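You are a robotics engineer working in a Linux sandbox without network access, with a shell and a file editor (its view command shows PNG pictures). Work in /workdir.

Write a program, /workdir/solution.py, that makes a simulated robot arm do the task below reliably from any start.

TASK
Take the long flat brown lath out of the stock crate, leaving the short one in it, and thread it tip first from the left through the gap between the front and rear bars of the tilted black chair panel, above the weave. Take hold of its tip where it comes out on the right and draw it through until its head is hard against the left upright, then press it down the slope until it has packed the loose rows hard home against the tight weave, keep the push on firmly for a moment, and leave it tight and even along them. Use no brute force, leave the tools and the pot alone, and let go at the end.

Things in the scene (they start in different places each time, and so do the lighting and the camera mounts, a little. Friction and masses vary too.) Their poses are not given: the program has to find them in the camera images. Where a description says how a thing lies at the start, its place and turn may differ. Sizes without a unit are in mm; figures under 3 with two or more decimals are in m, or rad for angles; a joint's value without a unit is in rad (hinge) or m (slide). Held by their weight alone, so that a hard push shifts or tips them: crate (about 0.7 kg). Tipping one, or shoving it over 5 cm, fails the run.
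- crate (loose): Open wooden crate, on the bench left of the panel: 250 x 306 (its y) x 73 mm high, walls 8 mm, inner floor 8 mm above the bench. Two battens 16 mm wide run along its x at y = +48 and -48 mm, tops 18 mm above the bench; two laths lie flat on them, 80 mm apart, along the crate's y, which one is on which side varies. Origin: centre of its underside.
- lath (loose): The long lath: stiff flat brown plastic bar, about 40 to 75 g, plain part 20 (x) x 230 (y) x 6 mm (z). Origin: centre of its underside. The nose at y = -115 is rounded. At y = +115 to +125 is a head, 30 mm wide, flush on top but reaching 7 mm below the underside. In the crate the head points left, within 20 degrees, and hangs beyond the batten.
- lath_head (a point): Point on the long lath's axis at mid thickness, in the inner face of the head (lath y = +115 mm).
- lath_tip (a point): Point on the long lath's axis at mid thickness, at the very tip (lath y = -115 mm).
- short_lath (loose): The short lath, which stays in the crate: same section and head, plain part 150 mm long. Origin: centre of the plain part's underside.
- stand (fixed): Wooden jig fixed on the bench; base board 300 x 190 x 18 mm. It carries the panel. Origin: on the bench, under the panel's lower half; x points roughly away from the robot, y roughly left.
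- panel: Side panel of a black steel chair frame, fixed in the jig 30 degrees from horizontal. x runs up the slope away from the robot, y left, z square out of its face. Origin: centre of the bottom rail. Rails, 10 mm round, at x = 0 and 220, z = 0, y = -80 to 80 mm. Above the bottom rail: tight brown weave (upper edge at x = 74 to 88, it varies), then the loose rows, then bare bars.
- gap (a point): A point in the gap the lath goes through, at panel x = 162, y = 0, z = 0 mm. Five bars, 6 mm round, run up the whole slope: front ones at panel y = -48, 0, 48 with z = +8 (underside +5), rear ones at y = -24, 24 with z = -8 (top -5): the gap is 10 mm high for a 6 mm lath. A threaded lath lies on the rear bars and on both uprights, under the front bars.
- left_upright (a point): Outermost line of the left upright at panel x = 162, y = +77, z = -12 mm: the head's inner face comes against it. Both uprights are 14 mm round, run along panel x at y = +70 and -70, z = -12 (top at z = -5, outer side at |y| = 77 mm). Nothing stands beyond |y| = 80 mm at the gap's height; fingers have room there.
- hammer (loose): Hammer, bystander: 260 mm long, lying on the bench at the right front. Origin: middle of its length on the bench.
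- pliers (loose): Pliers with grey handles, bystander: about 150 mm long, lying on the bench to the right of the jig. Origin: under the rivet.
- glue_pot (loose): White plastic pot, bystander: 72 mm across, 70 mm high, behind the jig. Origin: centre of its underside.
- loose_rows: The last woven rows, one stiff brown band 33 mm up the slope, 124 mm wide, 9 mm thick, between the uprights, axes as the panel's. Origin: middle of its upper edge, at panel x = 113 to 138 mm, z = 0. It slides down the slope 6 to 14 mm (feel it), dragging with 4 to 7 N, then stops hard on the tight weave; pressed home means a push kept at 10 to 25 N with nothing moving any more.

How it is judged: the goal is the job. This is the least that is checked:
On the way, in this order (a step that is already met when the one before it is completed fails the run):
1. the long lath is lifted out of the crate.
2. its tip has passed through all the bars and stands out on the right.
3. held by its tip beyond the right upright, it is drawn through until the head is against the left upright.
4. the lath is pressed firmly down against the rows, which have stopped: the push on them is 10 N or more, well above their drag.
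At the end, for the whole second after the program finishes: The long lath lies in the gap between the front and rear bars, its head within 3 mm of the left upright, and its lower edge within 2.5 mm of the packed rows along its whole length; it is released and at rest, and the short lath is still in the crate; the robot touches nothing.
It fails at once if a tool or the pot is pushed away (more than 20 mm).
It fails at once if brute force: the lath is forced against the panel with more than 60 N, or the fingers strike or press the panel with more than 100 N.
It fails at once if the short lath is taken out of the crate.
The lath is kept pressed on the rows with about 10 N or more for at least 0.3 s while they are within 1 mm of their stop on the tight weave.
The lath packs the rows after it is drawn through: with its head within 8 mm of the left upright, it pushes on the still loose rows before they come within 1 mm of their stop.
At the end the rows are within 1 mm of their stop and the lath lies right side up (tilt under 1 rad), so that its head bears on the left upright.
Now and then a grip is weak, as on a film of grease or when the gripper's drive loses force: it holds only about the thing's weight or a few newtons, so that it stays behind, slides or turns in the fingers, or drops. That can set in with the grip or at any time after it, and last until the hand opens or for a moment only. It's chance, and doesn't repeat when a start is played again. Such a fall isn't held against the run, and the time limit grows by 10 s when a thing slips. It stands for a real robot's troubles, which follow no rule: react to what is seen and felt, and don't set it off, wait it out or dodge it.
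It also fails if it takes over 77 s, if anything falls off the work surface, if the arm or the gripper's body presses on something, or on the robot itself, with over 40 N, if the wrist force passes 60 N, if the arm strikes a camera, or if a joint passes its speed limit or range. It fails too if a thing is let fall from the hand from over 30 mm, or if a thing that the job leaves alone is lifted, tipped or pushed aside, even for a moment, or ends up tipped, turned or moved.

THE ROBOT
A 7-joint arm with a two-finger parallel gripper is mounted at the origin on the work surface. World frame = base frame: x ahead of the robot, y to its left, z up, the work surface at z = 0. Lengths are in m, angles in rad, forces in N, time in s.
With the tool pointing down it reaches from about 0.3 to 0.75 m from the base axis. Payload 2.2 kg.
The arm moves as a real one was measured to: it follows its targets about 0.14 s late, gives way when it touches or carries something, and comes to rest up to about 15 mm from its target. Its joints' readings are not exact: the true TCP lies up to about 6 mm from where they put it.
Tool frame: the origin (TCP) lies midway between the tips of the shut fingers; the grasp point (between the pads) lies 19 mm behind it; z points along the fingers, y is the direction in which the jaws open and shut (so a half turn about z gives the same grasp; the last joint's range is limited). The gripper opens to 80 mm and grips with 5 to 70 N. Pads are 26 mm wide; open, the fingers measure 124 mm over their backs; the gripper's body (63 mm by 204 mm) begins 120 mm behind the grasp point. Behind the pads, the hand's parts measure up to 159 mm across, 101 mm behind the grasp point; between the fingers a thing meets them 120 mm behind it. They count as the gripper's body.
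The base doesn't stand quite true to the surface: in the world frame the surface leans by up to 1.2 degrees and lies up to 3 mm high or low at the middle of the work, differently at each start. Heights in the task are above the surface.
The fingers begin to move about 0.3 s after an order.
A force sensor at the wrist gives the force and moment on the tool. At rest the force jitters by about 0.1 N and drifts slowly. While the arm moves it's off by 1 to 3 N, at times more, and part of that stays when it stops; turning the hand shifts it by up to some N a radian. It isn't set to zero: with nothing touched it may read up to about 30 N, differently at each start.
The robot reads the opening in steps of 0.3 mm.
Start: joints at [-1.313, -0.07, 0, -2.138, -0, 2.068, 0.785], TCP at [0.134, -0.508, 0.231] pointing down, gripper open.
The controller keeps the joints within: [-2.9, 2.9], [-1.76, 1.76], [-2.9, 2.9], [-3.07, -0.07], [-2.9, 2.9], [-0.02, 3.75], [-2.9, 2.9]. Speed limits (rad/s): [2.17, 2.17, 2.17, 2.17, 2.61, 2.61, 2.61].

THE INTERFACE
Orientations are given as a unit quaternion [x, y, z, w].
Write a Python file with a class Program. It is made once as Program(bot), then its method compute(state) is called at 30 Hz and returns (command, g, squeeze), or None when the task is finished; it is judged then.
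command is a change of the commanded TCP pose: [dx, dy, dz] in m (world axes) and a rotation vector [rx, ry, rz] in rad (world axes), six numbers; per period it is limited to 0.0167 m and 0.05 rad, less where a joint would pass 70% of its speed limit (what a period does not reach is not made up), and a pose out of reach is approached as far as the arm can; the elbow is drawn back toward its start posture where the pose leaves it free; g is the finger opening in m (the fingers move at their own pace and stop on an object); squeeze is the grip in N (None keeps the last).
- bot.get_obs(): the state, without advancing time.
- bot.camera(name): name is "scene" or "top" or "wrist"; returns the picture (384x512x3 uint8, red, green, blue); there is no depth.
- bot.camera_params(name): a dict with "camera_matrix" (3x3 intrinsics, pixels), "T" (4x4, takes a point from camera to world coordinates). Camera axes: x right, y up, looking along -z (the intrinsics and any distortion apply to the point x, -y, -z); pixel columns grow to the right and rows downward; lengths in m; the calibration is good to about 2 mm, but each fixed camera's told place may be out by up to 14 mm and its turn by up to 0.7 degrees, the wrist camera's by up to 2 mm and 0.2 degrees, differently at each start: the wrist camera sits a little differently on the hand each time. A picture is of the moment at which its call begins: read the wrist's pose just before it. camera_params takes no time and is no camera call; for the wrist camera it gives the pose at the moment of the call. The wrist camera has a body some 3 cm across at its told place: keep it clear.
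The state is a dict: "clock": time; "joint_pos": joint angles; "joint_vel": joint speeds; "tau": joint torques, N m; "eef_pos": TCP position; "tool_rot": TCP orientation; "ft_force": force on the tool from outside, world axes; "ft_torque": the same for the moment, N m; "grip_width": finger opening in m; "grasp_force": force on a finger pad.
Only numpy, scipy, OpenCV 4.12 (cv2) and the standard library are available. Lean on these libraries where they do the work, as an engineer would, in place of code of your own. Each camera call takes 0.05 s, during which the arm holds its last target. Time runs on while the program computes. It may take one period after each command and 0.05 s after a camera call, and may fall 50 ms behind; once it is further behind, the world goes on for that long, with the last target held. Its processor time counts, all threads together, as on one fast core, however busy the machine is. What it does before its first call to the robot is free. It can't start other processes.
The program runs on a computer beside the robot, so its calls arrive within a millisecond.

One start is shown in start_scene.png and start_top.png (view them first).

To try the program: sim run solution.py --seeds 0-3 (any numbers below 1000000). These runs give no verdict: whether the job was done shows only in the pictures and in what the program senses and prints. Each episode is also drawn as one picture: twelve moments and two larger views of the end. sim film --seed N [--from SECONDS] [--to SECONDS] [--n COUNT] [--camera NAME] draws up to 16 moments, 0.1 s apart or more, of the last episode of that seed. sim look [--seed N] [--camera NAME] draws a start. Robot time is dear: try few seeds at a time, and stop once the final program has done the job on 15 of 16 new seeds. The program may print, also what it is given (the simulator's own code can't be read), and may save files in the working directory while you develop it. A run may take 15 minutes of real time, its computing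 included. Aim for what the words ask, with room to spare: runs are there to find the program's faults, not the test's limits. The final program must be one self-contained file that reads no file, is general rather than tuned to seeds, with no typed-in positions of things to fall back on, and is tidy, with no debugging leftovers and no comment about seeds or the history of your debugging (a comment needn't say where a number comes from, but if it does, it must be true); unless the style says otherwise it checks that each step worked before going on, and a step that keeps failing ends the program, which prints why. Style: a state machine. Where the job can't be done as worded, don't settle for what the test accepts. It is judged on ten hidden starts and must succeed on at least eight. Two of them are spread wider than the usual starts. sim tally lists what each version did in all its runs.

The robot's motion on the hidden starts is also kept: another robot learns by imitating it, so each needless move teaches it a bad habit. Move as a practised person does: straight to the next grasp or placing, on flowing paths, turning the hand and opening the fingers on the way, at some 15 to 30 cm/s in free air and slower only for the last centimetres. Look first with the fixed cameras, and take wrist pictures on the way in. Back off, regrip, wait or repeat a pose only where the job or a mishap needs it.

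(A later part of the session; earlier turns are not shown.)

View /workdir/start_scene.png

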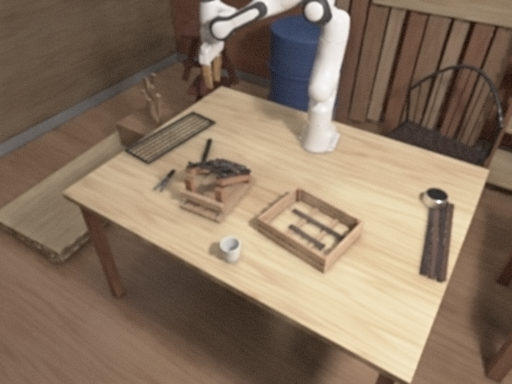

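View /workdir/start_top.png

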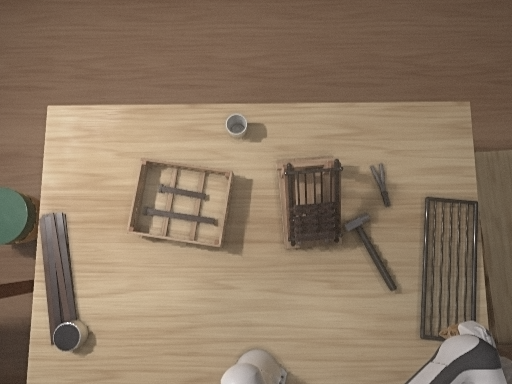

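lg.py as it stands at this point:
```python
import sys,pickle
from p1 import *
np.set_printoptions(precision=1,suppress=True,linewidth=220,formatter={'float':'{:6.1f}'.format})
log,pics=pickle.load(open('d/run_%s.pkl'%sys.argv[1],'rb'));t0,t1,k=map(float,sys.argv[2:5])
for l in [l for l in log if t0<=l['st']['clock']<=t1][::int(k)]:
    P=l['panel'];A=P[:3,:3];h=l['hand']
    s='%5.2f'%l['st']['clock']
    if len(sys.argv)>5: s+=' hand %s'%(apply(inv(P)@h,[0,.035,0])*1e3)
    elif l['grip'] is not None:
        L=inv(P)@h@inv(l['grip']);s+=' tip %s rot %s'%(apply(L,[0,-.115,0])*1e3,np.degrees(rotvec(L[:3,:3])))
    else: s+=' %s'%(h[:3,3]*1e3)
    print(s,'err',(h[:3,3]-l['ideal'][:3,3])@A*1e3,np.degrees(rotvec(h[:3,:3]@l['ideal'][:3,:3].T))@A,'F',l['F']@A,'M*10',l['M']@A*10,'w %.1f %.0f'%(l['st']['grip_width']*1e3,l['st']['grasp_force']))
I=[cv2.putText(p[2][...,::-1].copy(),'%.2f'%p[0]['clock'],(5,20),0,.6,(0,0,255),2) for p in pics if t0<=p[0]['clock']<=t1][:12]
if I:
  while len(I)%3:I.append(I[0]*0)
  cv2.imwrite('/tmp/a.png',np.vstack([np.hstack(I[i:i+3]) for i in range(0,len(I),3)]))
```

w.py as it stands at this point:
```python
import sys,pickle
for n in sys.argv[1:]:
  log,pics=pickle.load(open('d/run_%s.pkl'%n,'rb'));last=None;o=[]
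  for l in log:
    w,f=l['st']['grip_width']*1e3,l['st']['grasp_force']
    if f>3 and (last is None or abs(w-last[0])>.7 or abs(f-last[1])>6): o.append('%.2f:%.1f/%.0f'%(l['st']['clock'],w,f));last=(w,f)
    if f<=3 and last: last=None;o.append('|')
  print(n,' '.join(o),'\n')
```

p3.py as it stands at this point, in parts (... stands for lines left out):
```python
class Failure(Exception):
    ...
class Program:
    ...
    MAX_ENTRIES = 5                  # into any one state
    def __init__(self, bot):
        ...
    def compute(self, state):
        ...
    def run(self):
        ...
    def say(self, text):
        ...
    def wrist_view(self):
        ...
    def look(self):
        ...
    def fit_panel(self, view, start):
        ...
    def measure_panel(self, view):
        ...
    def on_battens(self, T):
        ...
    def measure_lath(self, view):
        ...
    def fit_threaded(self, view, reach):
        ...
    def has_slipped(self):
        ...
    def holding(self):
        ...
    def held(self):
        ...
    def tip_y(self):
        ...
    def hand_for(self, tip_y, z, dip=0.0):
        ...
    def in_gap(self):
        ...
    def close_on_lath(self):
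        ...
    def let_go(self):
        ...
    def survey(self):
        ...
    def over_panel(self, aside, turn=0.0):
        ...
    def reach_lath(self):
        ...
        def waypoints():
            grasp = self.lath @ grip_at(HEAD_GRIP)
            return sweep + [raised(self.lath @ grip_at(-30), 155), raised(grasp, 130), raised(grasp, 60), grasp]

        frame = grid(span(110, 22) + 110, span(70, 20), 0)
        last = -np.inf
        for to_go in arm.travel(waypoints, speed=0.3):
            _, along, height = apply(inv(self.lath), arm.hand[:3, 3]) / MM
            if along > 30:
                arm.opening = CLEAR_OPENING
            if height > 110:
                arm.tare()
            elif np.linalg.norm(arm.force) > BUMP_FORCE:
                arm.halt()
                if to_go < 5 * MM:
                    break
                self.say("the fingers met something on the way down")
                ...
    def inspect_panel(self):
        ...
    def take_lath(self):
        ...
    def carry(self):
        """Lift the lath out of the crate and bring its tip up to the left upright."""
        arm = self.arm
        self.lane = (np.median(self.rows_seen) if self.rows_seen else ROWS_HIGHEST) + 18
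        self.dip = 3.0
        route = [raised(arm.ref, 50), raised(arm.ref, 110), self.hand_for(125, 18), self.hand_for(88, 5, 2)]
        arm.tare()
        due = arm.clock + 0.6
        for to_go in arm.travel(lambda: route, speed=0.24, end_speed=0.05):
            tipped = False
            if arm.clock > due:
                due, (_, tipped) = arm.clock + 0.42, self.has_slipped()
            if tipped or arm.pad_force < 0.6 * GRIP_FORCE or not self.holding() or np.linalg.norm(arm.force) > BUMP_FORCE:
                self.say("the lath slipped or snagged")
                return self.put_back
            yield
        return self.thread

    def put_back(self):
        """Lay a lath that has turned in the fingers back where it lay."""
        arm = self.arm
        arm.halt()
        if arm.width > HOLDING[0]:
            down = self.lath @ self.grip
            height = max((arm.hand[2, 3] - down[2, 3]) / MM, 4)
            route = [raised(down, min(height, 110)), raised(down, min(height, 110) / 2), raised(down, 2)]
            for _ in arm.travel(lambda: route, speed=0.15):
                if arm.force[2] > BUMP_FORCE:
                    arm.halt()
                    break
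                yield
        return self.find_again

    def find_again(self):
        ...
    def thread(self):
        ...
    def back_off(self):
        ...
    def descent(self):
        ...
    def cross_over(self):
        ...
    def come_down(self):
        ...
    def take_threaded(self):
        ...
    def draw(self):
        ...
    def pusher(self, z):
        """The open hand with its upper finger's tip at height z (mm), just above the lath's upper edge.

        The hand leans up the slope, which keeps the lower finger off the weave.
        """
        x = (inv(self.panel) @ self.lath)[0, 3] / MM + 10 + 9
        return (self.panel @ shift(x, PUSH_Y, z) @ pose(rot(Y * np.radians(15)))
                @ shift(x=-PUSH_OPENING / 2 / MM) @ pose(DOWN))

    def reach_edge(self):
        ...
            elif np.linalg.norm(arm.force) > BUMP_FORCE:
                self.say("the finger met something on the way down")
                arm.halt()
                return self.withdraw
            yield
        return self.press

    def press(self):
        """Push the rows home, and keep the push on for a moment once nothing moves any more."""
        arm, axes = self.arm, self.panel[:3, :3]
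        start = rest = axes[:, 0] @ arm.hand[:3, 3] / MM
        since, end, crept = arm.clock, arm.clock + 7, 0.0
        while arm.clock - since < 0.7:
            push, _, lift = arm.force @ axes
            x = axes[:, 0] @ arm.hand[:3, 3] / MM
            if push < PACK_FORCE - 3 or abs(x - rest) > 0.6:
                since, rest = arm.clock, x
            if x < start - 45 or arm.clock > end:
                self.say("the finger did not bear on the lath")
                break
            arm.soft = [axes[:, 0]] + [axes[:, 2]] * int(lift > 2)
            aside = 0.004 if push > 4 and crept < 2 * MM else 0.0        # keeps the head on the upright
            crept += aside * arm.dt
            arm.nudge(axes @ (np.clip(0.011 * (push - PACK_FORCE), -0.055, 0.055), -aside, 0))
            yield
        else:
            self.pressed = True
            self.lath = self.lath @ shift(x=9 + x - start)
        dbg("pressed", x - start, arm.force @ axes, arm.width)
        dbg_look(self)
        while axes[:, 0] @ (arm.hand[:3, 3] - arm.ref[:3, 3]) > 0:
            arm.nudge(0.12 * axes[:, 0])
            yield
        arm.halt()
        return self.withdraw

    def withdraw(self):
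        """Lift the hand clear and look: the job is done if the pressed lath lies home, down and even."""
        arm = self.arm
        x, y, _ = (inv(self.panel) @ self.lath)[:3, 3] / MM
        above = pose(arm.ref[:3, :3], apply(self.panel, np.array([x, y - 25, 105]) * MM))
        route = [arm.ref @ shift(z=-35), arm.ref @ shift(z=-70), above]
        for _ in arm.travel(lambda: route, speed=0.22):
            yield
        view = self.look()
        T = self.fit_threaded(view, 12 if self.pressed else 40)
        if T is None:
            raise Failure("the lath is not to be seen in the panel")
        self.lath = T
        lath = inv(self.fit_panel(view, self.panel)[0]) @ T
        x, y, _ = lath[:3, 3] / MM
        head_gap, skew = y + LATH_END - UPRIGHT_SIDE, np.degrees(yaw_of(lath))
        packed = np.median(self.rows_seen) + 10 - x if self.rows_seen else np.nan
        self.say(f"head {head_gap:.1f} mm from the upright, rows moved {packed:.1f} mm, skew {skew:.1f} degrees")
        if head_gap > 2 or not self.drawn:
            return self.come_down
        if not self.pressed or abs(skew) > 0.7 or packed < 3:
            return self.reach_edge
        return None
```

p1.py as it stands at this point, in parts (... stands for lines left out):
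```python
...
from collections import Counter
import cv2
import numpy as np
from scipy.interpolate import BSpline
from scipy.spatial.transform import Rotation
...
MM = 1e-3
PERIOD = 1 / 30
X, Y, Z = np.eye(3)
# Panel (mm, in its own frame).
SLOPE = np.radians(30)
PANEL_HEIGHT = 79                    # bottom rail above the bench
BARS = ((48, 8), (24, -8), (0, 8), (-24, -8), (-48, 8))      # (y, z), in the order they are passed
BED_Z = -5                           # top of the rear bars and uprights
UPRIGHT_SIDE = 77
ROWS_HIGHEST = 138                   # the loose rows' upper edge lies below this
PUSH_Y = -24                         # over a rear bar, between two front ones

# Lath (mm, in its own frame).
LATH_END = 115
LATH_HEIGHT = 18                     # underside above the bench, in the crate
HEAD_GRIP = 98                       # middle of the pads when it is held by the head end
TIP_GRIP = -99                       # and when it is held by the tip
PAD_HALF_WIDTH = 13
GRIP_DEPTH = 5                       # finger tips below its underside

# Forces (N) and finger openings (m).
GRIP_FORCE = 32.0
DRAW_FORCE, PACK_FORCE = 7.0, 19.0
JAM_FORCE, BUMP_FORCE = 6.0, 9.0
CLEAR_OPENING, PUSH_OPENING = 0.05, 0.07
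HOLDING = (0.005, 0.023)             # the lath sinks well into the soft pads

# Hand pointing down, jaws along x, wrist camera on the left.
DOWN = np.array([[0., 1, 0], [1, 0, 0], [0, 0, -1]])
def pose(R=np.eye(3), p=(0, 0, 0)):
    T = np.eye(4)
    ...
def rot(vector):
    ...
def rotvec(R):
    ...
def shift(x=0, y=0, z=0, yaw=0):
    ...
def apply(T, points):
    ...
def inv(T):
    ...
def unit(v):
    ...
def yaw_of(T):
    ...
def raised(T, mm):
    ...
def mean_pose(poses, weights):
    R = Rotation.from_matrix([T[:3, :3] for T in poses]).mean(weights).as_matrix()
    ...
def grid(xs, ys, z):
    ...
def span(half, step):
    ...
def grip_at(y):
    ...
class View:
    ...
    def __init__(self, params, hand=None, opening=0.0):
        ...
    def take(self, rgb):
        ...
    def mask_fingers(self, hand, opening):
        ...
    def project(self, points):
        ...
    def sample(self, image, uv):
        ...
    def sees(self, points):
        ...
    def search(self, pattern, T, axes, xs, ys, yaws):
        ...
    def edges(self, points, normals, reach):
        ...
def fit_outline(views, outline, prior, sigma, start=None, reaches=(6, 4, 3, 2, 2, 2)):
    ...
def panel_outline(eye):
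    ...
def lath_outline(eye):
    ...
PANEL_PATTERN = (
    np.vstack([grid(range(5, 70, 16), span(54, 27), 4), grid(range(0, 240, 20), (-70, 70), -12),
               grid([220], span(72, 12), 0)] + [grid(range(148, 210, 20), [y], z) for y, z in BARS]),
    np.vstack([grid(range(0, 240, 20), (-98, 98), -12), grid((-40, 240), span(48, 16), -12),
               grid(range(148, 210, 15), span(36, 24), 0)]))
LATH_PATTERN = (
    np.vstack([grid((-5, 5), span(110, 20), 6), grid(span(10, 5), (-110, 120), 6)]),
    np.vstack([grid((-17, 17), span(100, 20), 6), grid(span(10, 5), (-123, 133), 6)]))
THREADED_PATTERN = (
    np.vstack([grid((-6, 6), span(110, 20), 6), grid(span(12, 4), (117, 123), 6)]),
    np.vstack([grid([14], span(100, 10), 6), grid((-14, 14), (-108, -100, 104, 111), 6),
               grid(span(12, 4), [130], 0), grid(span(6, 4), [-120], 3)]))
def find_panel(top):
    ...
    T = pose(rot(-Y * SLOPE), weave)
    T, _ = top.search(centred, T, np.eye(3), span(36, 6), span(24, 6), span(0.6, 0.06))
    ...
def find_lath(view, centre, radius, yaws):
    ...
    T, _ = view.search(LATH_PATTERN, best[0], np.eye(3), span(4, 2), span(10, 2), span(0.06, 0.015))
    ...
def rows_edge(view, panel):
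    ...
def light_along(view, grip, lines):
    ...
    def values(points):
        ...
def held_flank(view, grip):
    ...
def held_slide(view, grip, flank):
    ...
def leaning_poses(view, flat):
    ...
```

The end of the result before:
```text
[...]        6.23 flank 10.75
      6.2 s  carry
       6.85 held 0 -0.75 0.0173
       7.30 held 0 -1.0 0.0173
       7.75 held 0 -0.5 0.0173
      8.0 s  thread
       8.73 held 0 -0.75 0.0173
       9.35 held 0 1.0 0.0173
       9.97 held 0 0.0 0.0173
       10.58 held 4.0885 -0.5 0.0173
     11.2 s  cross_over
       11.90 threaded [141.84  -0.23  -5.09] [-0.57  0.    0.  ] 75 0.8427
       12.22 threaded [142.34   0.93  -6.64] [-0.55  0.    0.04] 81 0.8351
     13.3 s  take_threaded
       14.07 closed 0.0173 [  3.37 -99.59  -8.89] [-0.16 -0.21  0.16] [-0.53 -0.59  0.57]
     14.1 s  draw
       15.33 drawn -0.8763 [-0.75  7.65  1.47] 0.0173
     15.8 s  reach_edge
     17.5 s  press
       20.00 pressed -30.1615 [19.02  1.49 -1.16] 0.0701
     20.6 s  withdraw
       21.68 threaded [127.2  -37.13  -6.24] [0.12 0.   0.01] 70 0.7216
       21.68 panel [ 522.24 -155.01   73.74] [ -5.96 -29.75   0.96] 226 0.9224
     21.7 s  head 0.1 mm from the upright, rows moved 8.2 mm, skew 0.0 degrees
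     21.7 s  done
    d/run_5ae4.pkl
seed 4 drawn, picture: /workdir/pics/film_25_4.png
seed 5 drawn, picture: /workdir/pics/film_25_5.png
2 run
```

```bash
cd /workdir; python3 lg.py 03c7 15 22 4 h; python3 - <<'E'
import pickle,cv2,numpy as np
I=[]
for n in('03c7','5ae4'):
    log,pics=pickle.load(open('d/run_%s.pkl'%n,'rb'));I.append(np.hstack([cv2.resize(p[2][...,::-1],None,fx=1.8,fy=1.8,interpolation=cv2.INTER_CUBIC) for p in pics[-2:]]))
cv2.imwrite('/tmp/a.png',np.vstack(I))
E
```

View /tmp/a.png

```text
15.00 hand [ 178.1 -139.3  -14.3] err [  -0.8    2.7   -0.3] [   0.2    0.2    0.0] F [  -0.1    1.3   -0.4] M*10 [   5.3    1.1    0.1] w 17.0 32
15.13 hand [ 178.6 -139.4  -15.2] err [  -0.3    7.6   -1.2] [   0.4    0.2    0.1] F [  -0.8    3.2    1.7] M*10 [  11.3    3.7    0.3] w 17.0 32
15.27 hand [ 178.6 -139.6  -15.2] err [  -0.3   13.7   -1.2] [   0.6    0.2    0.1] F [  -1.1    5.4    2.3] M*10 [  17.3    4.2    0.4] w 17.0 32
15.40 hand [ 178.8 -139.8  -15.0] err [   0.0    0.0    0.0] [   0.1    0.0   -0.0] F [  -0.6    7.3    0.7] M*10 [  23.2    3.5    0.5] w 17.0 32
15.53 hand [ 180.2 -138.7  -15.0] err [   1.4    1.1   -0.1] [   0.0   -0.2    0.1] F [  -0.7    0.8    0.3] M*10 [   3.1    3.2    1.1] w 17.0 32
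15.67 hand [ 181.3 -138.7  -14.8] err [   2.5    1.0    0.0] [  -0.1   -0.3    0.1] F [   0.1    0.1    0.0] M*10 [   0.5    1.2    0.7] w 17.0 32
15.80 hand [ 180.9 -139.8  -14.6] err [   2.1   -0.1    0.2] [  -0.1   -0.3    0.2] F [   0.3   -0.2    0.5] M*10 [   0.1    0.1    0.2] w 26.4 0
15.93 hand [ 180.2 -141.6  -14.4] err [   1.4   -1.9    0.0] [  -0.2   -0.2    0.3] F [   0.0    0.0    0.0] M*10 [   0.0    0.0    0.0] w 39.5 0
16.07 hand [ 180.0 -142.6  -14.2] err [   1.2   -2.8   -4.3] [  -0.4   -0.0    0.2] F [   0.0    0.0    0.0] M*10 [   0.0    0.0    0.0] w 49.1 0
16.20 hand [ 182.1 -143.4   -7.4] err [   3.5   -3.9   -9.8] [  -0.4    0.1    0.2] F [   0.0    0.0    0.0] M*10 [   0.0    0.0    0.0] w 53.4 0
16.33 hand [ 184.0 -140.7   12.6] err [   5.8   -4.1   -5.8] [  -0.0   -0.1    0.1] F [   0.0    0.0    0.0] M*10 [   0.0    0.0    0.0] w 65.6 0
16.47 hand [ 180.4 -131.2   33.0] err [   3.3   -3.1    2.3] [   0.1   -0.3    0.0] F [   0.0    0.0    0.0] M*10 [   0.0    0.0    0.0] w 69.9 0
16.60 hand [ 174.1 -111.5   41.5] err [  -0.8   -0.3    3.8] [   0.2   -0.0    0.0] F [   0.0    0.0    0.0] M*10 [   0.0    0.0    0.0] w 69.9 0
16.73 hand [ 170.2  -86.1   42.6] err [  -1.6    1.8    1.7] [   0.2    0.0   -0.0] F [   0.0    0.0    0.0] M*10 [   0.0    0.0    0.0] w 69.9 0
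16.87 hand [ 164.6  -62.6   42.0] err [  -4.0    2.1    0.8] [   0.2   -0.1   -0.0] F [   0.0    0.0    0.0] M*10 [   0.0    0.0    0.0] w 69.9 0
17.00 hand [ 161.4  -43.3   41.3] err [  -4.5    2.1    2.5] [   0.1   -0.1   -0.0] F [   0.2   -0.1   -0.2] M*10 [   0.2   -0.7    0.0] w 69.9 0
17.13 hand [ 161.8  -30.0   40.6] err [  -2.3    2.0    7.5] [   0.0   -0.4   -0.0] F [   0.4   -0.2    0.3] M*10 [   0.5   -1.4   -0.2] w 69.9 0
17.27 hand [ 160.9  -23.6   31.0] err [  -2.2    1.6    8.5] [  -0.0   -0.3   -0.0] F [   0.4   -0.1    0.8] M*10 [   0.5   -2.0   -0.2] w 69.9 0
17.40 hand [ 159.4  -22.8   13.0] err [  -3.3    0.7    3.5] [   0.1    0.4   -0.1] F [   0.2   -0.3   -0.2] M*10 [   0.1   -1.9   -0.1] w 69.9 0
17.53 hand [ 161.1  -24.1   -2.9] err [  -1.6   -0.5   -2.8] [   0.1    0.4   -0.1] F [   0.2   -0.2   -0.8] M*10 [  -0.4   -2.7   -0.0] w 69.9 0
17.67 hand [ 161.2  -24.3   -8.4] err [   0.4   -0.4   -4.0] [   0.1    0.4   -0.1] F [  -0.1   -0.3    1.1] M*10 [   0.1   -0.6    0.0] w 69.9 1
17.80 hand [ 161.6  -24.5   -8.4] err [   6.5   -0.5   -3.6] [   0.1    0.2   -0.1] F [   0.2   -0.1    2.2] M*10 [   0.7   -0.1   -0.1] w 69.9 1
17.93 hand [ 159.8  -24.8   -9.8] err [  12.2   -0.7   -5.6] [  -0.1   -0.1   -0.1] F [   1.0    0.3    3.2] M*10 [   1.4   -3.1   -0.2] w 69.9 2
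18.07 hand [ 157.3  -24.8   -9.9] err [  17.3   -0.7   -6.1] [  -0.2   -0.4   -0.0] F [   2.7   -0.0    3.2] M*10 [   1.4   -8.1   -0.2] w 70.1 2
18.20 hand [ 154.6  -24.8   -8.9] err [  22.0   -0.7   -5.2] [  -0.3   -0.5   -0.1] F [   4.1   -0.3    2.4] M*10 [   1.1  -11.8   -0.2] w 70.1 1
18.33 hand [ 148.9  -25.2   -8.8] err [  23.7   -0.9   -5.0] [  -0.4   -0.2   -0.2] F [   4.0   -0.4    1.7] M*10 [   1.0  -12.3   -0.3] w 70.1 1
18.47 hand [ 140.7  -25.6   -7.1] err [  22.8   -1.3   -3.0] [  -0.4    0.1   -0.1] F [   4.1    0.2    0.4] M*10 [   2.3  -15.0   -0.3] w 70.1 3
18.60 hand [ 137.1  -25.3   -5.8] err [  26.5   -0.9   -2.0] [  -0.3   -0.4    0.0] F [   5.4   -0.3   -0.8] M*10 [   0.5  -18.8   -0.1] w 70.1 3
18.73 hand [ 129.9  -25.3   -5.6] err [  26.7   -0.5   -1.6] [  -0.1   -0.1    0.0] F [   5.5    0.1   -1.0] M*10 [   1.5  -18.5   -0.3] w 70.1 3
18.87 hand [ 127.5  -25.3   -4.8] err [  31.6    0.0   -1.2] [  -0.1   -0.6    0.1] F [   8.1    0.4   -1.4] M*10 [   2.5  -27.0   -0.4] w 70.1 4
19.00 hand [ 127.3  -25.4   -2.9] err [  38.6    0.5    0.6] [  -0.2   -0.9    0.1] F [  10.9    0.5   -3.7] M*10 [   3.0  -36.0   -0.4] w 70.1 6
19.13 hand [ 127.0  -25.4   -3.1] err [  45.7    0.6    0.4] [  -0.2   -0.9    0.1] F [  13.0    0.9   -4.7] M*10 [   4.3  -43.2   -0.6] w 70.1 7
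19.27 hand [ 126.7  -25.4   -3.2] err [  52.7    0.6    0.3] [  -0.1   -0.9    0.1] F [  15.0    1.4   -4.3] M*10 [   5.9  -48.9   -0.8] w 70.1 8
19.40 hand [ 126.6  -25.4   -3.2] err [  59.2    0.5    0.2] [  -0.1   -0.9    0.1] F [  16.5    1.8   -4.0] M*10 [   7.2  -53.4   -1.0] w 70.1 8
19.53 hand [ 126.4  -25.5   -3.2] err [  64.1    0.5    0.2] [  -0.1   -0.9    0.1] F [  17.4    2.2   -3.8] M*10 [   8.0  -56.3   -1.0] w 70.1 9
19.67 hand [ 126.3  -25.5   -3.3] err [  67.0    0.5    0.2] [  -0.0   -1.0    0.1] F [  18.3    2.6   -3.8] M*10 [   9.1  -58.8   -1.2] w 70.1 9
19.80 hand [ 126.3  -25.5   -3.3] err [  68.7    0.5    0.2] [   0.1   -1.0    0.0] F [  18.5    2.9   -3.9] M*10 [   9.7  -60.2   -1.4] w 70.1 9
19.93 hand [ 126.3  -25.5   -3.3] err [  69.5    0.5    0.2] [   0.1   -1.0   -0.0] F [  18.8    3.1   -3.7] M*10 [  10.1  -60.7   -1.5] w 70.1 9
20.07 hand [ 126.3  -25.5   -3.3] err [  69.9    0.5    0.1] [   0.1   -1.0   -0.0] F [  18.9    3.3   -3.8] M*10 [  10.5  -61.0   -1.6] w 70.1 10
20.25 hand [ 126.7  -25.4   -3.1] err [  63.6    0.6    0.3] [   0.2   -1.0   -0.0] F [  16.7    2.4   -4.4] M*10 [   7.7  -54.5   -1.2] w 70.1 8
20.38 hand [ 127.2  -25.3   -2.4] err [  48.9    0.7    1.4] [   0.4   -0.5   -0.1] F [  13.3    0.9   -8.9] M*10 [   3.0  -46.1   -0.8] w 70.1 7
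20.52 hand [ 127.9  -25.3   -2.6] err [  32.5    0.8    1.6] [   0.7    0.4   -0.3] F [   8.1    0.2   -5.3] M*10 [   1.3  -28.4   -0.6] w 70.1 4
20.65 hand [ 128.7  -25.4   -2.6] err [  16.9    0.6    2.0] [   0.8    1.1   -0.1] F [   2.9   -0.0   -2.9] M*10 [   1.4  -12.3   -0.3] w 70.1 1
20.78 hand [ 129.0  -24.7   -2.2] err [  -0.1    0.8    0.5] [   0.1    0.8   -0.1] F [   0.6   -1.0   -1.8] M*10 [  -2.4   -6.3    0.5] w 70.1 1
20.92 hand [ 133.6  -27.1    1.0] err [   3.2   -1.5   -0.5] [   0.2    1.2   -0.3] F [   0.3   -0.9   -0.4] M*10 [  -0.9   -3.9    0.2] w 69.9 0
21.05 hand [ 136.3  -27.7    5.5] err [   2.4   -1.6   -8.3] [   0.2    1.0   -0.3] F [  -0.4   -0.7   -1.8] M*10 [  -0.7   -3.0    0.2] w 69.9 0
21.18 hand [ 142.1  -28.4   25.4] err [   2.7    0.1   -8.6] [   0.2    0.8   -0.4] F [  -0.4   -0.0   -1.8] M*10 [  -0.2   -2.8    0.1] w 69.9 0
21.32 hand [ 150.8  -33.5   56.6] err [   5.9    0.9    0.4] [   0.0    0.1   -0.4] F [   0.9    0.2    0.1] M*10 [  -0.0   -3.1    0.1] w 69.9 0
21.45 hand [ 152.1  -41.2   79.3] err [   3.5    1.7    5.4] [   0.0   -0.3   -0.2] F [   0.6   -0.1    0.8] M*10 [  -0.0   -2.6    0.1] w 69.9 0
21.58 hand [ 149.2  -49.9   88.1] err [  -1.2    2.0    2.6] [   0.0   -0.1   -0.1] F [  -0.1   -0.3    0.9] M*10 [  -0.3   -2.5    0.2] w 69.9 0
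21.72 hand [ 147.1  -57.7   91.4] err [  -4.1    1.3   -0.9] [   0.0    0.1   -0.1] F [  -0.3   -0.5   -0.3] M*10 [  -0.6   -2.0    0.3] w 69.9 0
```

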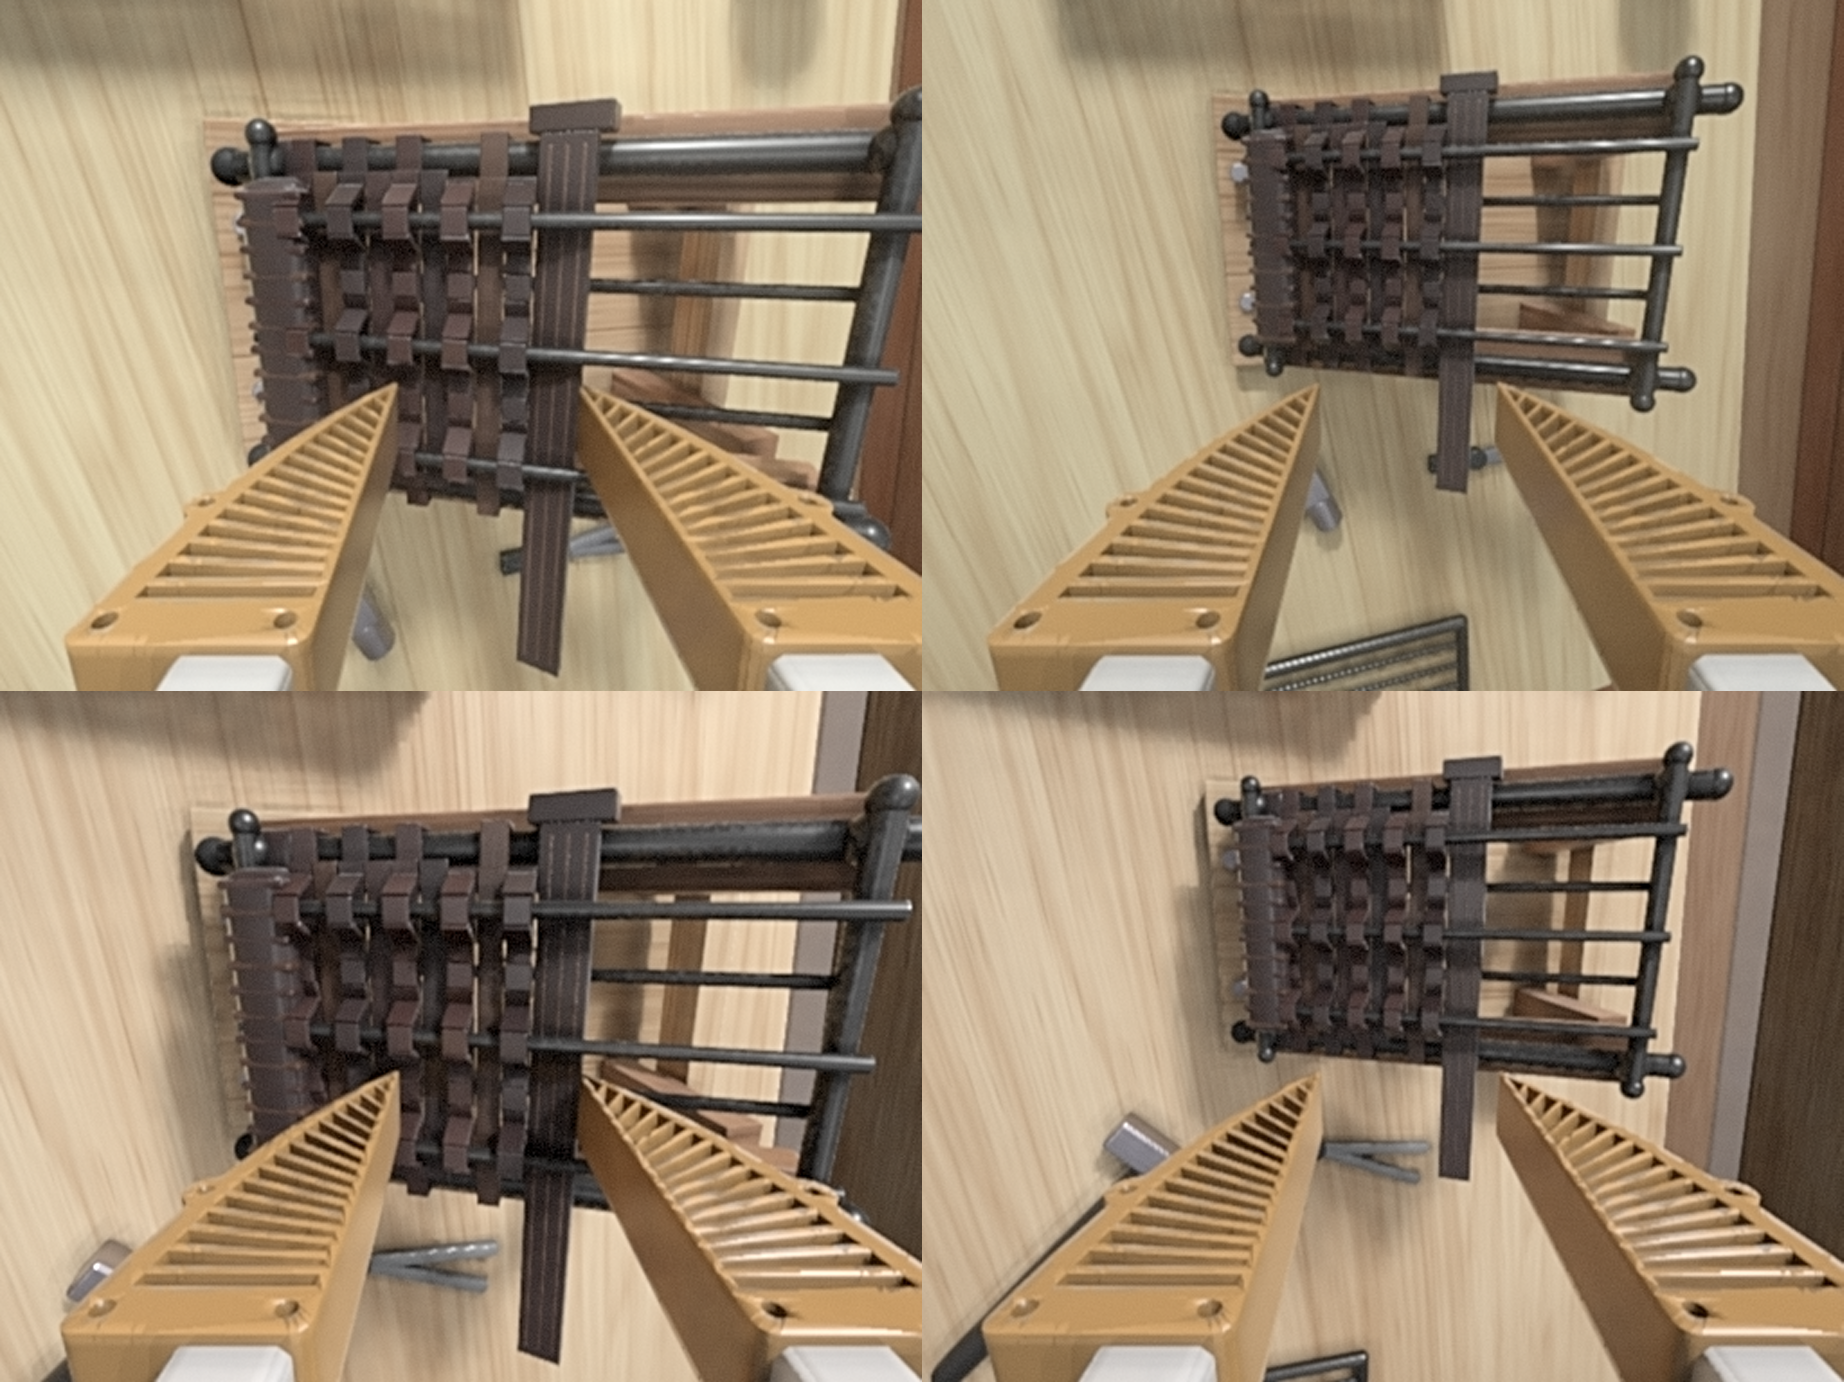

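```bash
cd /workdir; python3 - <<'E'
s=open('p3.py').read()
a=s.index("    def press(");b=s.index("    def withdraw(")
s=s[:a]+'''    def bear(self, push, speed, aside=0.0):
        """One period of pushing down the slope (N) with the finger resting on its rear bar."""
        arm, axes = self.arm, self.panel[:3, :3]
        arm.soft = [axes[:, 0], axes[:, 2]]
        excess = arm.force @ axes - (push, 0, REST_FORCE)
        arm.nudge(axes @ (np.clip(0.011 * excess[0], -speed, speed), -aside, np.clip(0.011 * excess[2], -0.03, 0.03)))

    def press(self):
        """Push the rows home, keep the push on for a moment once nothing moves, and ease off."""
        arm, slope = self.arm, self.panel[:3, 0]
        start = rest = slope @ arm.hand[:3, 3] / MM
        since, end, crept = arm.clock, arm.clock + 7, 0.0
        while arm.clock - since < 0.7:
            push, x = slope @ arm.force, slope @ arm.hand[:3, 3] / MM
            if push < PACK_FORCE - 3 or abs(x - rest) > 0.6:
                since, rest = arm.clock, x
            if x < start - 48 or arm.clock > end:
                self.say("the finger did not bear on the lath")
                break
            aside = 0.004 if push > 4 and crept < 2 * MM else 0.0        # keeps the head on the upright
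            crept += aside * arm.dt
            self.bear(PACK_FORCE, 0.065, aside)
            yield
        else:
            self.pressed = True
            self.lath = self.lath @ shift(x=PUSH_RUN_UP + x - start)
        dbg("pressed", x - start, arm.force @ self.panel[:3, :3], apply(inv(self.panel) @ arm.hand, (0, .035, 0)) * 1e3)
        while slope @ (arm.hand[:3, 3] - arm.ref[:3, 3]) > 8 * MM:
            self.bear(-10, 0.11)
            yield
        arm.halt()
        return self.withdraw

'''+s[b:]
s=s.replace("/ MM + 10 + 9","/ MM + LATH_HALF_WIDTH + PUSH_RUN_UP").replace("np.median(self.rows_seen) + 10 - x","np.median(self.rows_seen) + LATH_HALF_WIDTH - x").replace("ROWS_HIGHEST) + 18","ROWS_HIGHEST) + LATH_HALF_WIDTH + 8")
s=s.replace('''        arm.halt()
        yield from self.let_go()
        if home:''','''        arm.halt()
        arm.ref = pose(p=-2 * MM * axes[:, 1]) @ arm.ref        # a light pull stays on until the fingers part
        yield from self.let_go()
        if home:''')
open('p3.py','w').write(s)
s=open('p1.py').read()
s=s.replace("DRAW_FORCE, PACK_FORCE = 7.0, 19.0","DRAW_FORCE, PACK_FORCE, REST_FORCE = 7.0, 19.0, 1.5").replace("LATH_END = 115\n","LATH_END, LATH_HALF_WIDTH = 115, 10\n")
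s=s.replace("PUSH_Y = -24                         # over a rear bar, between two front ones\n","PUSH_Y = -24                         # the pushing finger: over a rear bar, between two front ones\nPUSH_RUN_UP = 8                      # it is set down this far behind the lath\n")
open('p1.py','w').write(s)
E
cat > go.sh <<'E'
cat p1.py p2.py p3.py dev.py $2 > devrun.py; sim run devrun.py --seeds $1 > last.txt; grep -v " lath \[\| rows [0-9]\| panel \[\|printed\|drawn, pic\|survey\|^       0.08" last.txt | awk '/ held /{printf " h(%.1f %.1f %.1f)",$3,$4,$5*1000;next} /^ +[0-9.]+ s  [a-z_]+$/{printf " %s@%s",$3,$1;next} {print "\n"$0}' | grep -v '^$'
E
sh go.sh 6-11; python3 w.py $(grep -o 'run_....' last.txt | cut -c5-)
```

```text
seed 6: ran (22.87 s)
  peaks (forces smoothed over 0.04 s; joint_speed as a share of its limit): {'wrist_N': 20.42, 'joint_speed': 0.54}
 reach_lath@0.1 take_lath@5.5
       6.28 closed 0.0173 [ 0.49 98.45 -7.72] [-0.19  0.01 -0.02] [ 0.39  0.16 -0.45]
       6.28 flank 10.25
 carry@6.3 h(0.0 -1.2 17.3) h(0.0 -1.5 17.3) h(0.0 -0.5 17.3) thread@8.2 h(0.0 1.2 17.3) h(0.0 5.5 17.3) h(0.5 5.5 17.3) h(0.0 5.5 17.3) cross_over@11.3
       12.08 threaded [139.19  -4.96  -5.03] [-2.14  0.    0.  ] 65 0.7303
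       12.40 threaded [139.15  -4.91  -6.13] [-2.12  0.    0.03] 71 0.732
 take_threaded@13.5
       14.25 closed 0.017 [   4.87 -100.92   -8.17] [-0.06 -0.18 -0.03] [-0.46 -0.77  0.53]
 draw@14.2
       15.42 drawn -1.9796 [-0.2   7.35  1.8 ] 0.017
 reach_edge@15.9 press@17.6
       19.82 pressed -25.5017 [19.05  5.66  0.98] [133.56 -24.86 -10.87]
 withdraw@20.4
       21.52 threaded [128.83 -37.54  -6.1 ] [0.1 0.  0. ] 58 0.5979
     21.5 s  head 0.2 mm from the upright, rows moved 6.4 mm, skew 0.1 degrees
 done@21.5
    d/run_9e7a.pkl
seed 7: ran (28.87 s)
  peaks (forces smoothed over 0.04 s; joint_speed as a share of its limit): {'wrist_N': 18.92, 'joint_speed': 0.41}
 reach_lath@0.1 take_lath@5.6
       6.30 closed 0.0173 [ 0.67 98.24 -7.75] [-0.31  0.01 -0.07] [-0.17 -0.18 -0.52]
       6.30 flank 10.0
 carry@6.3
      6.5 s  the lath slipped or snagged
 put_back@6.5 find_again@6.6
       9.33 again 0.763 [537.2  182.69  26.24] [ 5.95 -0.4   5.14] 96 0.9897 [np.int64(96), np.int64(96), np.int64(95), np.int64(94), np.int64(95), np.int64(94), np.int64(87)]
 reach_lath@9.3 take_lath@11.2
       12.05 closed 0.0142 [ 1.51 98.06 -6.87] [-0.06 -0.03 -0.16] [ 0.99 -0.73 -0.79]
       12.05 flank 9.25
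 carry@12.1 h(3.6 -0.5 14.2) h(4.1 -1.0 14.2) h(4.1 -1.0 14.2) thread@14.0 h(4.6 0.5 14.2) h(4.6 6.5 14.2) h(4.1 0.2 14.2) h(4.1 0.8 14.2) cross_over@17.2
       17.92 threaded [139.15   0.19  -5.15] [-0.03  0.   -0.  ] 57 0.6404
       18.23 threaded [139.39   0.83  -7.03] [0.07 0.   0.04] 68 0.701
 take_threaded@19.4
       20.15 closed 0.0142 [  3.44 -99.68  -9.07] [-0.17 -0.23  0.15] [-0.37  0.58  0.7 ]
 draw@20.1
       21.35 drawn -1.1339 [-0.33  7.35  0.93] 0.0142
 reach_edge@21.9 press@23.6
       25.78 pressed -28.7486 [18.99  1.83  1.11] [130.19 -25.45 -12.38]
 withdraw@26.4
       27.52 threaded [126.82 -38.65  -1.37] [ 0.07  0.01 -0.05] 63 0.6495
     27.5 s  head -1.3 mm from the upright, rows moved 10.8 mm, skew 0.0 degrees
 done@27.5
    d/run_87fc.pkl
seed 8: ran (22.6 s)
  peaks (forces smoothed over 0.04 s; joint_speed as a share of its limit): {'wrist_N': 20.8, 'joint_speed': 0.7}
 reach_lath@0.1 take_lath@5.6
       6.32 closed 0.0173 [ 0.25 98.25 -7.71] [-0.14  0.02  0.01] [-0.2  -0.35 -0.46]
       6.32 flank 10.75
 carry@6.3 h(3.2 -1.2 17.3) h(3.7 -2.0 17.3) h(4.7 -1.2 17.3) thread@8.0 h(0.0 -0.8 17.3) h(5.2 3.0 17.3) h(3.2 -0.5 17.3) h(4.2 -1.2 17.3) cross_over@11.2
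       11.92 threaded [136.78  -2.1   -5.14] [-0.21  0.   -0.01] 59 0.6629
       12.23 threaded [137.26  -2.63  -7.62] [-0.13  0.    0.04] 63 0.6495
 take_threaded@13.3
       14.08 closed 0.017 [   3.5  -100.54   -9.26] [-0.2   0.    0.08] [-0.54  0.14  0.15]
 draw@14.1
       15.28 drawn -2.6416 [-0.43  7.58  1.05] 0.017
 reach_edge@15.8 press@17.5
       19.58 pressed -23.5733 [19.59  1.3  -0.21] [131.01 -25.34 -11.59]
 withdraw@20.1
       21.25 threaded [125.8  -38.74  -6.38] [-0.15  0.01  0.  ] 67 0.6907
     21.2 s  head 0.0 mm from the upright, rows moved 9.4 mm, skew 0.0 degrees
 done@21.2
    d/run_8c5e.pkl
seed 9: ran (40.93 s)
  peaks (forces smoothed over 0.04 s; joint_speed as a share of its limit): {'wrist_N': 20.96, 'joint_speed': 0.45}
 reach_lath@0.1 take_lath@5.6
       6.32 closed 0.0173 [ 0.46 98.23 -8.39] [-0.22  0.07 -0.02] [-0.94 -0.   -0.89]
       6.32 flank 11.0
 carry@6.3 h(0.0 -0.5 17.3) h(0.0 -0.5 17.3) h(0.0 -0.2 17.3) thread@8.3 h(0.2 0.0 17.3) h(0.2 4.8 17.3) h(0.7 3.0 17.3) h(0.0 4.8 17.3) cross_over@11.4
       12.15 threaded [138.92  -4.08  -5.08] [-1.4 -0.  -0. ] 69 0.7841
       12.47 threaded [138.86  -4.91  -7.04] [-1.4  -0.01  0.04] 81 0.8351
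 take_threaded@13.6
       14.35 closed 0.017 [   4.43 -102.43   -6.9 ] [ 0.25 -0.42 -0.03] [-0.19 -0.47  0.3 ]
 draw@14.3
       15.58 drawn -7.8279 [-0.3   7.49  0.44] 0.017
 reach_edge@16.1 press@17.8
       19.78 pressed -23.2784 [19.51  1.6   1.08] [129.41 -26.06 -10.31]
 withdraw@20.3
       21.38 threaded [123.4  -40.36  -6.91] [-6.07 -0.    0.02] 79 0.8144
     21.4 s  head -1.6 mm from the upright, rows moved 8.5 mm, skew -5.9 degrees
 reach_edge@21.4 press@22.5
       24.30 pressed -7.8111 [19.32  5.98  0.89] [129.28 -25.07 -11.98]
 withdraw@24.9
       26.00 threaded [123.37 -40.28  -7.18] [-6.08 -0.01  0.03] 77 0.7938
     26.0 s  head -1.6 mm from the upright, rows moved 8.6 mm, skew -5.9 degrees
 reach_edge@26.0 press@27.1
       28.92 pressed -7.7162 [19.48  6.13  0.99] [129.33 -25.1  -11.68]
 withdraw@29.5
       30.58 threaded [123.38 -40.4   -7.28] [-6.07 -0.01  0.04] 77 0.7938
     30.6 s  head -1.7 mm from the upright, rows moved 8.6 mm, skew -5.9 degrees
 reach_edge@30.6 press@31.7
       33.43 pressed -7.6144 [19.2   5.25  0.78] [129.41 -25.11 -11.38]
 withdraw@34.0
       35.10 threaded [123.39 -40.34  -7.38] [-6.06 -0.    0.04] 76 0.7835
     35.1 s  head -1.6 mm from the upright, rows moved 8.6 mm, skew -5.9 degrees
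 reach_edge@35.1 press@36.2
       37.95 pressed -7.5522 [19.37  5.38  0.78] [129.47 -25.06 -11.52]
 withdraw@38.5
       39.58 threaded [123.39 -40.38  -7.35] [-6.08 -0.    0.05] 76 0.7835
     39.6 s  head -1.7 mm from the upright, rows moved 8.7 mm, skew -5.9 degrees
     39.6 s  giving up: reach_edge keeps failing
    d/run_f3c7.pkl
seed 10: ran (22.72 s)
  peaks (forces smoothed over 0.04 s; joint_speed as a share of its limit): {'wrist_N': 20.43, 'joint_speed': 0.44}
 reach_lath@0.1 take_lath@5.3
       6.02 closed 0.0173 [ 0.3  98.14 -8.1 ] [-0.41  0.04 -0.16] [-0.16  0.34 -0.76]
       6.02 flank 10.5
 carry@6.0 h(3.1 -0.5 17.3) h(0.0 -1.2 17.3) h(0.0 -1.2 17.3) h(0.0 -1.0 17.3) thread@8.1 h(0.0 -0.5 17.3) h(0.0 5.2 17.3) h(0.0 0.2 17.3) h(0.0 0.0 17.3) cross_over@11.3
       12.00 threaded [135.59  -1.09  -5.11] [-0.05  0.   -0.  ] 70 0.7865
       12.32 threaded [135.51  -1.07  -6.85] [0.04 0.01 0.03] 76 0.7835
 take_threaded@13.4
       14.17 closed 0.017 [   5.05 -101.08   -7.96] [-0.16 -0.3   0.01] [-0.26 -0.3   0.31]
 draw@14.2
       15.33 drawn -2.1177 [-0.67  7.03  0.7 ] 0.017
 reach_edge@15.8 press@17.5
       19.70 pressed -27.5784 [19.83  2.56  1.22] [126.78 -24.92  -9.67]
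 withdraw@20.3
       21.37 threaded [119.45 -38.03  -6.14] [ 0.06  0.   -0.  ] 64 0.6598
     21.4 s  head -0.1 mm from the upright, rows moved 10.7 mm, skew 0.0 degrees
 done@21.4
    d/run_e3ff.pkl
seed 11: ran (27.05 s)
  peaks (forces smoothed over 0.04 s; joint_speed as a share of its limit): {'wrist_N': 20.71, 'joint_speed': 0.68}
 reach_lath@0.1 inspect_panel@3.7 reach_lath@6.3 take_lath@9.5
       10.25 closed 0.0173 [ 1.46 99.2  -8.06] [-0.46 -0.05 -0.15] [ 0.25  0.13 -0.73]
       10.25 flank 11.5
 carry@10.2 h(0.0 -0.8 17.3) h(0.0 -1.5 17.3) h(0.0 -1.5 17.3) h(0.0 -1.0 17.3) thread@12.3 h(0.0 -0.2 17.3) h(0.0 -0.2 17.3) h(0.0 4.2 17.3) h(0.0 4.2 17.3) cross_over@15.5
       16.23 threaded [138.99  -8.13  -5.25] [ 0.    0.   -0.01] 61 0.7011
       16.55 threaded [139.2  -10.18  -8.58] [-0.03  0.01  0.04] 59 0.6082
 take_threaded@17.7
       18.43 closed 0.0168 [   4.65 -100.62   -7.92] [-0.21 -0.18  0.06] [-0.96 -0.3  -0.48]
 draw@18.4
       19.67 drawn -6.391 [-1.01  7.17  0.45] 0.0168
 reach_edge@20.1 press@21.9
       24.00 pressed -25.1334 [19.12  4.92  0.96] [133.05 -25.06  -8.9 ]
 withdraw@24.6
       25.70 threaded [128.92 -38.48  -6.28] [0.14 0.   0.01] 62 0.6392
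     25.7 s  head -0.8 mm from the upright, rows moved 8.3 mm, skew 0.2 degrees
 done@25.7
    d/run_ac72.pkl
6 run
9e7a 6.22:17.9/13 6.25:17.3/32 11.22:18.5/5 | 14.18:17.9/18 14.22:17.0/32 15.75:18.5/6 | 18.35:70.1/4 | 

87fc 6.23:17.9/12 6.27:17.3/32 6.42:15.6/24 6.45:17.9/7 6.48:19.0/3 | 11.92:17.6/10 11.95:14.8/32 17.05:15.6/19 17.08:17.9/6 | 20.05:17.6/10 20.08:14.8/32 21.68:15.6/19 21.72:17.9/7 | 24.28:70.1/4 | 

8c5e 6.25:17.9/12 6.28:17.3/32 11.05:18.5/5 | 14.02:17.9/15 14.05:17.0/32 15.62:18.5/5 | 18.18:70.1/4 19.32:70.1/10 19.98:70.1/4 | 

f3c7 6.25:17.9/12 6.28:17.3/32 11.32:18.5/5 | 14.28:17.9/14 14.32:17.0/32 15.92:18.2/5 | 18.48:70.1/5 | 23.03:70.1/3 23.97:70.1/9 | 27.65:70.1/3 28.55:70.1/9 | 32.27:70.1/3 33.17:70.1/9 33.87:70.1/3 | 36.78:70.1/3 | 

e3ff 5.95:17.9/13 5.98:17.3/32 11.13:18.5/5 | 14.10:17.9/14 14.13:17.0/32 15.67:18.5/5 | 18.27:70.1/3 19.37:70.1/9 | 

ac72 10.18:17.9/12 10.22:17.3/32 15.37:18.5/5 | 18.37:17.6/11 18.40:16.8/32 20.00:18.2/6 | 22.53:70.1/4 | 22.63:70.1/3 23.50:70.1/9 |
```

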